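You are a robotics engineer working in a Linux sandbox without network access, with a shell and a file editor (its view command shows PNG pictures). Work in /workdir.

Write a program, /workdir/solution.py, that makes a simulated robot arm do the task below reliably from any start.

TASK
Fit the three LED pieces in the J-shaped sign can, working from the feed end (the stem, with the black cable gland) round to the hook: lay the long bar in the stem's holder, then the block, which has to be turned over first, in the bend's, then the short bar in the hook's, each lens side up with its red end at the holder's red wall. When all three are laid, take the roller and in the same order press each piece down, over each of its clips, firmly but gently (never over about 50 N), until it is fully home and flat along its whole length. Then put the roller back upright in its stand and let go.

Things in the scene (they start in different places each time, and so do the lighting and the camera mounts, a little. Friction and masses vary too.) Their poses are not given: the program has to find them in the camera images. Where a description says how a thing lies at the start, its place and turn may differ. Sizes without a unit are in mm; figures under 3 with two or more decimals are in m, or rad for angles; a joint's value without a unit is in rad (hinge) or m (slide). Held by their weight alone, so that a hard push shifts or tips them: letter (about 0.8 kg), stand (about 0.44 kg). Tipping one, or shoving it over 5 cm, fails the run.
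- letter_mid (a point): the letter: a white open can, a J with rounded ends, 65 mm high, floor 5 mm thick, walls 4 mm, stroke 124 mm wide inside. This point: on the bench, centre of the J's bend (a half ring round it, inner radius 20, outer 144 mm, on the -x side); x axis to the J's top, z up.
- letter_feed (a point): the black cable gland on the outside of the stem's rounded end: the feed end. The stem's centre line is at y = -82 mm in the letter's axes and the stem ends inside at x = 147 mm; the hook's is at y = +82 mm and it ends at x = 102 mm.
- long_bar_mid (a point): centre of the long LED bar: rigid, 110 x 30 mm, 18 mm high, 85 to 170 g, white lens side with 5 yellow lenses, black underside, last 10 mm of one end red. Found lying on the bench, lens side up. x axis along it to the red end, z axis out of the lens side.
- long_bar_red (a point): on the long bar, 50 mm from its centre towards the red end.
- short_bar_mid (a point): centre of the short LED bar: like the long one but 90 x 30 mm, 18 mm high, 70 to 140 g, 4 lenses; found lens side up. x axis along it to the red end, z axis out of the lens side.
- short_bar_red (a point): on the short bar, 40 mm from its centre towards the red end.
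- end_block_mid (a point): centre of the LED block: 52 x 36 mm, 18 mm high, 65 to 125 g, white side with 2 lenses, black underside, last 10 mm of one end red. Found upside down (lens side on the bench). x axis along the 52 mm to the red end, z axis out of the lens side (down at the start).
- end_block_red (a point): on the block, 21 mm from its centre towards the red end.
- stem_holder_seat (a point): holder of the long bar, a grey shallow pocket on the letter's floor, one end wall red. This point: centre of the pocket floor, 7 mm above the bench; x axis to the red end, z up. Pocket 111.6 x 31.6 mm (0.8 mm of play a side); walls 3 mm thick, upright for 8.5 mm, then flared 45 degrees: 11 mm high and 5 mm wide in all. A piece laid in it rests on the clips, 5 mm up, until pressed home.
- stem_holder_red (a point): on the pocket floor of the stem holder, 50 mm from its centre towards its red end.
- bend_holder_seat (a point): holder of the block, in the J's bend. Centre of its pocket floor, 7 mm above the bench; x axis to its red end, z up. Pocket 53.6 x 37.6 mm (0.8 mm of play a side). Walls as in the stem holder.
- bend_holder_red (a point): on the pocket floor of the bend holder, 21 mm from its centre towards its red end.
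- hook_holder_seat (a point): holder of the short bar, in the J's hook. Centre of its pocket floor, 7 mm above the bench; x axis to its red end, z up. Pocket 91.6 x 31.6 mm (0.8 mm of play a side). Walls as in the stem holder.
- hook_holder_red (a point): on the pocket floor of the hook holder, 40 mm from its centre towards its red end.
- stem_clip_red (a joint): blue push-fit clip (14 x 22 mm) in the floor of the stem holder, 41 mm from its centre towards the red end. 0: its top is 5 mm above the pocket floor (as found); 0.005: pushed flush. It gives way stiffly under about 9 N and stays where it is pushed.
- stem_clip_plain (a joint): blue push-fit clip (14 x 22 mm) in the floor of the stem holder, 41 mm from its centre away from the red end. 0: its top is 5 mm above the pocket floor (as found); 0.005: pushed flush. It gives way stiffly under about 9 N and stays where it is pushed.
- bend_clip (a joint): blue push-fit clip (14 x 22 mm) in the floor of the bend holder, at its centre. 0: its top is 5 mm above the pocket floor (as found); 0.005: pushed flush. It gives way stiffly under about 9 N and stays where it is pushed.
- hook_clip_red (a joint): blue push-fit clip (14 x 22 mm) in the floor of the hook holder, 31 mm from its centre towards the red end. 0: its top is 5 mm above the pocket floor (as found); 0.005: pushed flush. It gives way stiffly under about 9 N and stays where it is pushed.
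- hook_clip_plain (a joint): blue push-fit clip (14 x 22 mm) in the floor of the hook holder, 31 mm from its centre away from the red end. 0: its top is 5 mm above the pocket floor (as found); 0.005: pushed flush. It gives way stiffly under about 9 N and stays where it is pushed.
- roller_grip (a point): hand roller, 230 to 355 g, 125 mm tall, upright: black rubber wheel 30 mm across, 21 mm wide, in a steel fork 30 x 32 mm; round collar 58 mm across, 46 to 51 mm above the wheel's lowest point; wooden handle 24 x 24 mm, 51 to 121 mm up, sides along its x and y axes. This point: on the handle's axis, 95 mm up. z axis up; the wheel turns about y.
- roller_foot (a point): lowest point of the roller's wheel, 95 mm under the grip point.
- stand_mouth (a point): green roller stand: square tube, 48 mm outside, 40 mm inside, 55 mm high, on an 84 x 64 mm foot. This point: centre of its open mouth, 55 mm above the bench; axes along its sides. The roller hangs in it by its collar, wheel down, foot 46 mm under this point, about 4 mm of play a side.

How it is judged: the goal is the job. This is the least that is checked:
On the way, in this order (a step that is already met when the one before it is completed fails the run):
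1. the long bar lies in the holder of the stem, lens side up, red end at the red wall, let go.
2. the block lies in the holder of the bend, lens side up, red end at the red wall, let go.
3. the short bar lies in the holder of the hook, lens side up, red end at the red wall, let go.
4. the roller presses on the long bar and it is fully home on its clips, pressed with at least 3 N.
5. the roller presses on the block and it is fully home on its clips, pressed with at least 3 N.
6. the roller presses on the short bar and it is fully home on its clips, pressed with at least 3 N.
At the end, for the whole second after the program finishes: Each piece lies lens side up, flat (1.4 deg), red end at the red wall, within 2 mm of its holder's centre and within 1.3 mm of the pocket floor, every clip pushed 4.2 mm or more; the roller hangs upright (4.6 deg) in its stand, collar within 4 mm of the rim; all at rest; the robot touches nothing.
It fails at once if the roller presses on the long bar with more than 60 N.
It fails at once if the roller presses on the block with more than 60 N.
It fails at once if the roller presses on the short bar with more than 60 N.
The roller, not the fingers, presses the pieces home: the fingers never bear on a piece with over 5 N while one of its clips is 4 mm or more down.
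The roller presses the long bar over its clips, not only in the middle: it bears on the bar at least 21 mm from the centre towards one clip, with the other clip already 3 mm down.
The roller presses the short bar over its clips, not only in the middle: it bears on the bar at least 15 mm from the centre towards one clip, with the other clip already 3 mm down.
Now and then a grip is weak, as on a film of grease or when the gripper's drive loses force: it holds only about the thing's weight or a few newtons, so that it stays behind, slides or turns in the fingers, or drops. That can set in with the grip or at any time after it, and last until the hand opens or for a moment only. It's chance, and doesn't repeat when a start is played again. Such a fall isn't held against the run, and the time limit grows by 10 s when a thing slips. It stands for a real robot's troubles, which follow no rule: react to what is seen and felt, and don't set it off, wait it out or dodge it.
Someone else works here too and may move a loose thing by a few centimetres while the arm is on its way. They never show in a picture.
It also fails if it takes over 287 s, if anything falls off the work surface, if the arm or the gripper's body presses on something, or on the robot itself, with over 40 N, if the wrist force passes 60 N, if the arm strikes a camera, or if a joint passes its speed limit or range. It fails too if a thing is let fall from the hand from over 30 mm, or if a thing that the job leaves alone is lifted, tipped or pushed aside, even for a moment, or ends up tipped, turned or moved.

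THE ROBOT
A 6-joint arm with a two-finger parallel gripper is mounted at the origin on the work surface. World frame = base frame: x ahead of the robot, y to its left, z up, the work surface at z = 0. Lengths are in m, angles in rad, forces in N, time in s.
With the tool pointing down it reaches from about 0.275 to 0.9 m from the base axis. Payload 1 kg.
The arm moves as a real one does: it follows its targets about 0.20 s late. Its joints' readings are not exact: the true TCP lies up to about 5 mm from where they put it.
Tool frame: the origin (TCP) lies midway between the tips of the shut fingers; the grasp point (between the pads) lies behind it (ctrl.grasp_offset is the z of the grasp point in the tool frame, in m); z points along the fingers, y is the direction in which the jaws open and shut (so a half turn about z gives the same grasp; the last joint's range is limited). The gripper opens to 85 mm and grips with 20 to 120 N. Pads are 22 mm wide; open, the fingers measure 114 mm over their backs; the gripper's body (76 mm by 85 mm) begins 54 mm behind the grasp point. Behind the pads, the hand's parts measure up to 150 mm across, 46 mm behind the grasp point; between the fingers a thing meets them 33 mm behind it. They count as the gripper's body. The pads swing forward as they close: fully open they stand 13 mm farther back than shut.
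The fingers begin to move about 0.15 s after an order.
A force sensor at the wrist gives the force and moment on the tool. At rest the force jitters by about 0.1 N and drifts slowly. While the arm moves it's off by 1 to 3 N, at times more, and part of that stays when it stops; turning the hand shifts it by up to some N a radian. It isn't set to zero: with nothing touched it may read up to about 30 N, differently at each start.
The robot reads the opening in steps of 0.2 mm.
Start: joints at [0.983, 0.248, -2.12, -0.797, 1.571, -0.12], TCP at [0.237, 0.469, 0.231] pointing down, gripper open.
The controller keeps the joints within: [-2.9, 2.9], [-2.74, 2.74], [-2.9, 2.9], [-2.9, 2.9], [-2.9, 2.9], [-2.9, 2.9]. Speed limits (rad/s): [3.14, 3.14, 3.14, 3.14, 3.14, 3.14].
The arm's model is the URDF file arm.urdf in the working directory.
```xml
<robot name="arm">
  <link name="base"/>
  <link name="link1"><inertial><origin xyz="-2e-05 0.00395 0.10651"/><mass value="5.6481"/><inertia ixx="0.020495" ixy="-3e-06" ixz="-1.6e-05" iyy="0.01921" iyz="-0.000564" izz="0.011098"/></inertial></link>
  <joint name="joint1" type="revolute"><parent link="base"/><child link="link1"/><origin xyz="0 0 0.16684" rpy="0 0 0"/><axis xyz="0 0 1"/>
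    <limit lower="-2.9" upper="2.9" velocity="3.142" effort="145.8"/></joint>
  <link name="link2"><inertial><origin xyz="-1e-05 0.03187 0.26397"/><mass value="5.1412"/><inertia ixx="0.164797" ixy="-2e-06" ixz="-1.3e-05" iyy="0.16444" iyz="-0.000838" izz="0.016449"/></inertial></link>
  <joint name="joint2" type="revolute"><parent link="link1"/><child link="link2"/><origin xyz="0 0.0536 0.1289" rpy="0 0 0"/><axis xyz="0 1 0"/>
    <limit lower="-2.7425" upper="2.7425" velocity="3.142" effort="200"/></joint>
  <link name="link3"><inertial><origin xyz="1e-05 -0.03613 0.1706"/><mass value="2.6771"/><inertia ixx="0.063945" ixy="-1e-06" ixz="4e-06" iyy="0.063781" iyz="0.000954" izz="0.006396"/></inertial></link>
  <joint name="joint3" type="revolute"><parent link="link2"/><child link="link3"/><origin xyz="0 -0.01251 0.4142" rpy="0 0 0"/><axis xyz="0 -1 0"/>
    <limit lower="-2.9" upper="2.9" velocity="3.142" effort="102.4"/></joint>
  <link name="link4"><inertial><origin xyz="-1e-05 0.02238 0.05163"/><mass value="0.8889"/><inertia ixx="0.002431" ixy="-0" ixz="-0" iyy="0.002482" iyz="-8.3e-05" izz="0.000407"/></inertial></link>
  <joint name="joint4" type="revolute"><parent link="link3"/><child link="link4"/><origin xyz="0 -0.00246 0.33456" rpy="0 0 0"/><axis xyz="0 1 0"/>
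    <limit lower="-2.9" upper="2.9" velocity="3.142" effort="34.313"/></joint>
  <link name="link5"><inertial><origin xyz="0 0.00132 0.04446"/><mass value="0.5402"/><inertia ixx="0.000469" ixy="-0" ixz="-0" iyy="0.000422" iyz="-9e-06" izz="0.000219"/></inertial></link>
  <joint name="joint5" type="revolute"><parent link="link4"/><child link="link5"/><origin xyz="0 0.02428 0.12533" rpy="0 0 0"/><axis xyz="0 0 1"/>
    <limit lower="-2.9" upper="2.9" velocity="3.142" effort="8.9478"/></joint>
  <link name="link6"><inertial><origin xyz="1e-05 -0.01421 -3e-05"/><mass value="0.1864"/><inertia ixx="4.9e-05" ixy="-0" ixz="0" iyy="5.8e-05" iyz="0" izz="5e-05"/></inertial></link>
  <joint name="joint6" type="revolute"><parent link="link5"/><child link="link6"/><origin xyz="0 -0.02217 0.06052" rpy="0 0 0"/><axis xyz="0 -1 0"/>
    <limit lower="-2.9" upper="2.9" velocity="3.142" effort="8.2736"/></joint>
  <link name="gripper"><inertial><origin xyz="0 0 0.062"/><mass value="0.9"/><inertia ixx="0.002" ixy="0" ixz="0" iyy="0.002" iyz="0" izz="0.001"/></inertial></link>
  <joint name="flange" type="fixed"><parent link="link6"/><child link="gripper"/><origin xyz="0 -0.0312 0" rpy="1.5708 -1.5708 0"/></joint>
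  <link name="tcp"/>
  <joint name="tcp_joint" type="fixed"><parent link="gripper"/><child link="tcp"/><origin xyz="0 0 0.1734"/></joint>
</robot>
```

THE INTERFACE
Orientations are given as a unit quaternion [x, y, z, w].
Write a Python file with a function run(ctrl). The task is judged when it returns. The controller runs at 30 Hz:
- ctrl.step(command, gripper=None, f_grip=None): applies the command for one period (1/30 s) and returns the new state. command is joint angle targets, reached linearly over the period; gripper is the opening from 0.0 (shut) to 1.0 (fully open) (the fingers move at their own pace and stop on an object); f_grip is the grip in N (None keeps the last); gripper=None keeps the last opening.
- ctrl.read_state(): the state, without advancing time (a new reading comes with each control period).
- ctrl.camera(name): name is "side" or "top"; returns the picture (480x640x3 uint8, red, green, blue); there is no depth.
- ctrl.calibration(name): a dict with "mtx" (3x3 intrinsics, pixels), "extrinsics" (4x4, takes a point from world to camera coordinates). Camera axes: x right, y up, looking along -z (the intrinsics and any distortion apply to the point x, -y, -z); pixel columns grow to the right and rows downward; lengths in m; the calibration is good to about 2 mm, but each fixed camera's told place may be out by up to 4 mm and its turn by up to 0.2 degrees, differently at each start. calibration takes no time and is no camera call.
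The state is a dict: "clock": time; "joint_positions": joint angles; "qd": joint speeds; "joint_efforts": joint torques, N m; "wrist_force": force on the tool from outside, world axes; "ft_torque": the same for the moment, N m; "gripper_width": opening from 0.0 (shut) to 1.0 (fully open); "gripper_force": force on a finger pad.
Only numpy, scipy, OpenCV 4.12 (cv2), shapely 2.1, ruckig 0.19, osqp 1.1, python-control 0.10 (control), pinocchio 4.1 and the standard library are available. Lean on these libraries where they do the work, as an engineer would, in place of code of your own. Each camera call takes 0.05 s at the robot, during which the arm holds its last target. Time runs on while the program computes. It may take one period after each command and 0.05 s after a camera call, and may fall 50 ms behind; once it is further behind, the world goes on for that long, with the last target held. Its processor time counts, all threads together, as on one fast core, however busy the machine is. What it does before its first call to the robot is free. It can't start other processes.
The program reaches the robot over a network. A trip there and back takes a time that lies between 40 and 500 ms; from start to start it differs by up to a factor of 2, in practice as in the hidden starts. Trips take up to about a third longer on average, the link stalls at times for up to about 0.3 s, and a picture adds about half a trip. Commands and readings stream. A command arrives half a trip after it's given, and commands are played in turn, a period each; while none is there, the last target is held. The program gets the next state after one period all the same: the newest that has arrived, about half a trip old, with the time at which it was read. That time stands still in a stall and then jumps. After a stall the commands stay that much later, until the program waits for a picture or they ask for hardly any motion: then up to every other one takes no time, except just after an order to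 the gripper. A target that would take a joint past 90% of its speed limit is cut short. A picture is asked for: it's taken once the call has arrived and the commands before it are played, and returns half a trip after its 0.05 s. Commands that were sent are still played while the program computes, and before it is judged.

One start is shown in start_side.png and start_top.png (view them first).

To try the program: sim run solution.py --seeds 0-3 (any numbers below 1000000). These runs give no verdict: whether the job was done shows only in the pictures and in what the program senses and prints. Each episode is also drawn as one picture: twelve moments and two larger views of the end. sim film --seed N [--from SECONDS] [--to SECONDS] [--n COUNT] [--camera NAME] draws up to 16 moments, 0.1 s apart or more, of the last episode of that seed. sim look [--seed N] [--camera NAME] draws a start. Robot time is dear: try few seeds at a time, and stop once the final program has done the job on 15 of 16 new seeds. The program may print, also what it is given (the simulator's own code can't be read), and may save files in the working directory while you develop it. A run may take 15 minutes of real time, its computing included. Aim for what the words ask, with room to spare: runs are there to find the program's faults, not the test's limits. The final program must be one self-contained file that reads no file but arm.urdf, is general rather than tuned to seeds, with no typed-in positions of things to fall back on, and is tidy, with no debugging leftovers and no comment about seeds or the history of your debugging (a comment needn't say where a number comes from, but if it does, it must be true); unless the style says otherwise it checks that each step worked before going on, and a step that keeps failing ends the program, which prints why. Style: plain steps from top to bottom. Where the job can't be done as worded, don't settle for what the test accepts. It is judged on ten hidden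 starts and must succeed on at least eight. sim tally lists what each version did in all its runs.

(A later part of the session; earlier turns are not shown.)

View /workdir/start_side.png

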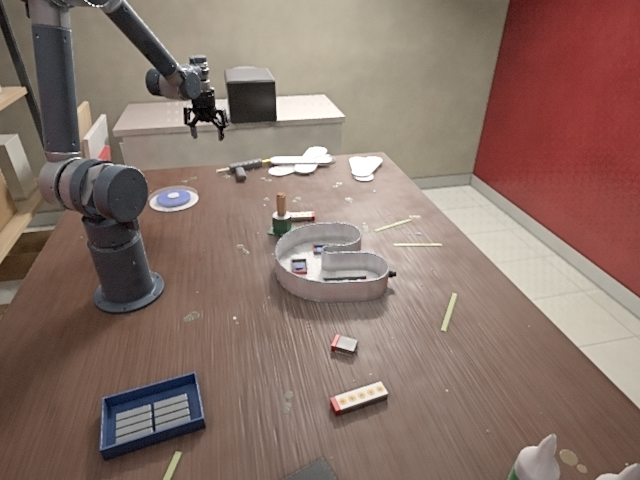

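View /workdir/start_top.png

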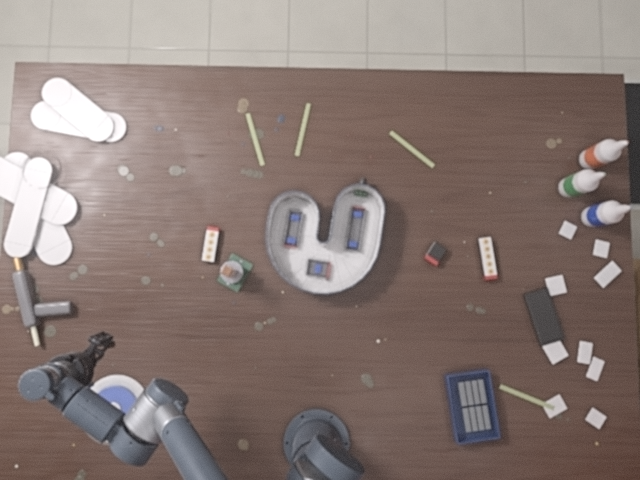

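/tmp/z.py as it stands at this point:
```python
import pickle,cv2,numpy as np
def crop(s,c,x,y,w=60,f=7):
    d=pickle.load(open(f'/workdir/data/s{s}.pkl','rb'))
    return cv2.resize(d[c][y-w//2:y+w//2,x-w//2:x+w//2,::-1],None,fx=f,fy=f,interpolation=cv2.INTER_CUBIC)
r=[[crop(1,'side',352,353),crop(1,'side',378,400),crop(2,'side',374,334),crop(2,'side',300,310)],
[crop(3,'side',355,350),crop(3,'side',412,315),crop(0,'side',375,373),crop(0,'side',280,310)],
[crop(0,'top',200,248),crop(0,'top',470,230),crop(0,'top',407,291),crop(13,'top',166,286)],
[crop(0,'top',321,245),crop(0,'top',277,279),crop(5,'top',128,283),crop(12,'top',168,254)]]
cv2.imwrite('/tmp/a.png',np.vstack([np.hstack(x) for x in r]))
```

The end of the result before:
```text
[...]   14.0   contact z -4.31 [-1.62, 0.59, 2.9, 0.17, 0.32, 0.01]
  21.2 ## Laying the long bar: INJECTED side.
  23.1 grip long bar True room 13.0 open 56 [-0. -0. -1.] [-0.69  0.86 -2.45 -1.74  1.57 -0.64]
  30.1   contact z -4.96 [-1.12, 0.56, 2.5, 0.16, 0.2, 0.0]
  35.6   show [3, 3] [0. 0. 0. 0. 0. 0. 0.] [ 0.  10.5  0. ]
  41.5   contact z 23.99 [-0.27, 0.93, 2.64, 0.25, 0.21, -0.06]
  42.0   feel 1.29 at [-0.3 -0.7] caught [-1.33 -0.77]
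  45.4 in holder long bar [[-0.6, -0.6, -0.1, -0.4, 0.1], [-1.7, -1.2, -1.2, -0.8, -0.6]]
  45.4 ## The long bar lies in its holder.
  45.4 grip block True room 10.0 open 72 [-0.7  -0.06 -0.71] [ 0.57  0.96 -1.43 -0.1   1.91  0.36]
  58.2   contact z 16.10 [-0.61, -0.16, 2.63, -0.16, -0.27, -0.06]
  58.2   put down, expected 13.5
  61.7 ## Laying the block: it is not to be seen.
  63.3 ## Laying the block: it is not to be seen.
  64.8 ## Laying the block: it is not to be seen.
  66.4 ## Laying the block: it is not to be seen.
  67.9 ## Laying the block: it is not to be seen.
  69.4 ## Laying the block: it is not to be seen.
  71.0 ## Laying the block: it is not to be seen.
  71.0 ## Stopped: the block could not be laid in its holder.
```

```bash
cd /workdir; grep -A4 ' 61.7 letter' runs/55382/log.txt; grep letter runs/41567/log.txt; mkdir -p keep; cp -r runs/55382 keep/; cat > /tmp/z.py <<'E'
import numpy as np,cv2,glob
t=np.load(sorted(glob.glob('/workdir/runs/55382/0061*top.npy'))[0]); s=np.load(sorted(glob.glob('/workdir/runs/55382/0061*side.npy'))[0])
c=t[250:320,130:200]; f=c.astype('f4'); r,g,b=cv2.split(f); red=np.minimum(r-2*g+b,2*(r-g))
print(red[25:45,25:45].astype(int))
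cv2.imwrite('/tmp/a.png',np.hstack([cv2.resize(x,(630,630),interpolation=cv2.INTER_CUBIC) for x in (c[:,:,::-1],s[170:240,210:280,::-1])]))
E
python /tmp/z.py
```

View /tmp/a.png

```text
  61.7 letter True [577.6 -21.9] -8.31
  61.7 in holder block [[99.1, 78.1], [74.5, 74.5]]
  61.7 stand [454479, 454354, 453285, 453588] 408197 [ 476.4 -392.5] 0.2
  61.7 piece short bar [1437293, 1163913, 1008853] [564.2 273.    9. ] [0. 0. 1.] 119.2
  61.7 ## Laying the block: it is not to be seen.
   0.0 letter True [501.8 -36.7] -11.29
  51.8 letter True [503.9 -37.7] -10.67
  51.8 letter True [503.9 -37.7] -10.67
  69.6 letter True [503.9 -37.7] -10.67
  87.6 letter True [503.9 -37.7] -10.67
 124.6 letter True [504.8 -38.2] -10.44
 124.6 letter True [504.8 -38.2] -10.44
 188.0 letter True [504.8 -38.2] -10.44
 252.2 letter True [504.8 -38.2] -10.44
[[14 14 14 14 14 14 15 14 14 16 16 15 14 15 14 15 15 15 15 16]
 [11 10 10 11 12 14 13 14 16 16 14 15 14 14 16 15 15 15 16 16]
 [ 8 10 10 10 10 12 14 15 16 16 16 14 16 14 15 16 15 15 16 16]
 [ 8  7  7  7  9 10 13 14 15 15 14 14 15 14 14 16 16 15 15 17]
 [ 7  6  5  7  9 10 13 13 14 15 15 15 14 15 15 14 14 14 15 15]
 [ 8  8  7  7  8 10 11 14 15 16 14 15 15 14 15 15 15 14 16 16]
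 [12 11  8  8  9  9 10 11 13 15 14 14 14 14 13 13 13 15 15 14]
 [20 17 12 10  7  9 10 10 13 14 15 13 13 13 13 13 13 13 14 15]
 [27 22 16 12  9  8  9 10 11 13 14 13 13 14 12 12 11 12 11 13]
 [32 24 18 12  9  8  8 10 10 11 12 13 13 13 11 10 10 10 11 11]
 [34 25  3  3  6  7  6  6  8  9  9 10 11  9  9  9  8  8 10 10]
 [32  0  0  0  0  3  4  5  6  6  7  8  8  9  7  7  5  6  9 10]
 [ 0  0  0  0  0  0  0  3  4  4  5  7  8  6  5  7  6  7  7  9]
 [ 0  0  0  0  0  0  0  0  0  0  3  4  4  5  5  5  5  5  8  9]
 [ 0  0  0  0  0  0  0  0  0  0  0  0  4  4  4  4  5  5  7 10]
 [17  0  0  0  0  0  0  0  0  0  0  0  0  0  3  3  5  6  8 10]
 [16 12  7  2  0  0  0  0  0  0  0  0  0  0  0  3  6  6  9  9]
 [14 12 10  7  6  4  0  0  0  0  0  0  0  0  0  0  4  6  7  9]
 [15 13 10 10  9  7  6  6  0  0  0  0  0  0  0  0  6  8  9 10]
 [15 13 14 12 12 10  9  9  6  6  0  0  0  0  0  3  6  9  9 11]]
```

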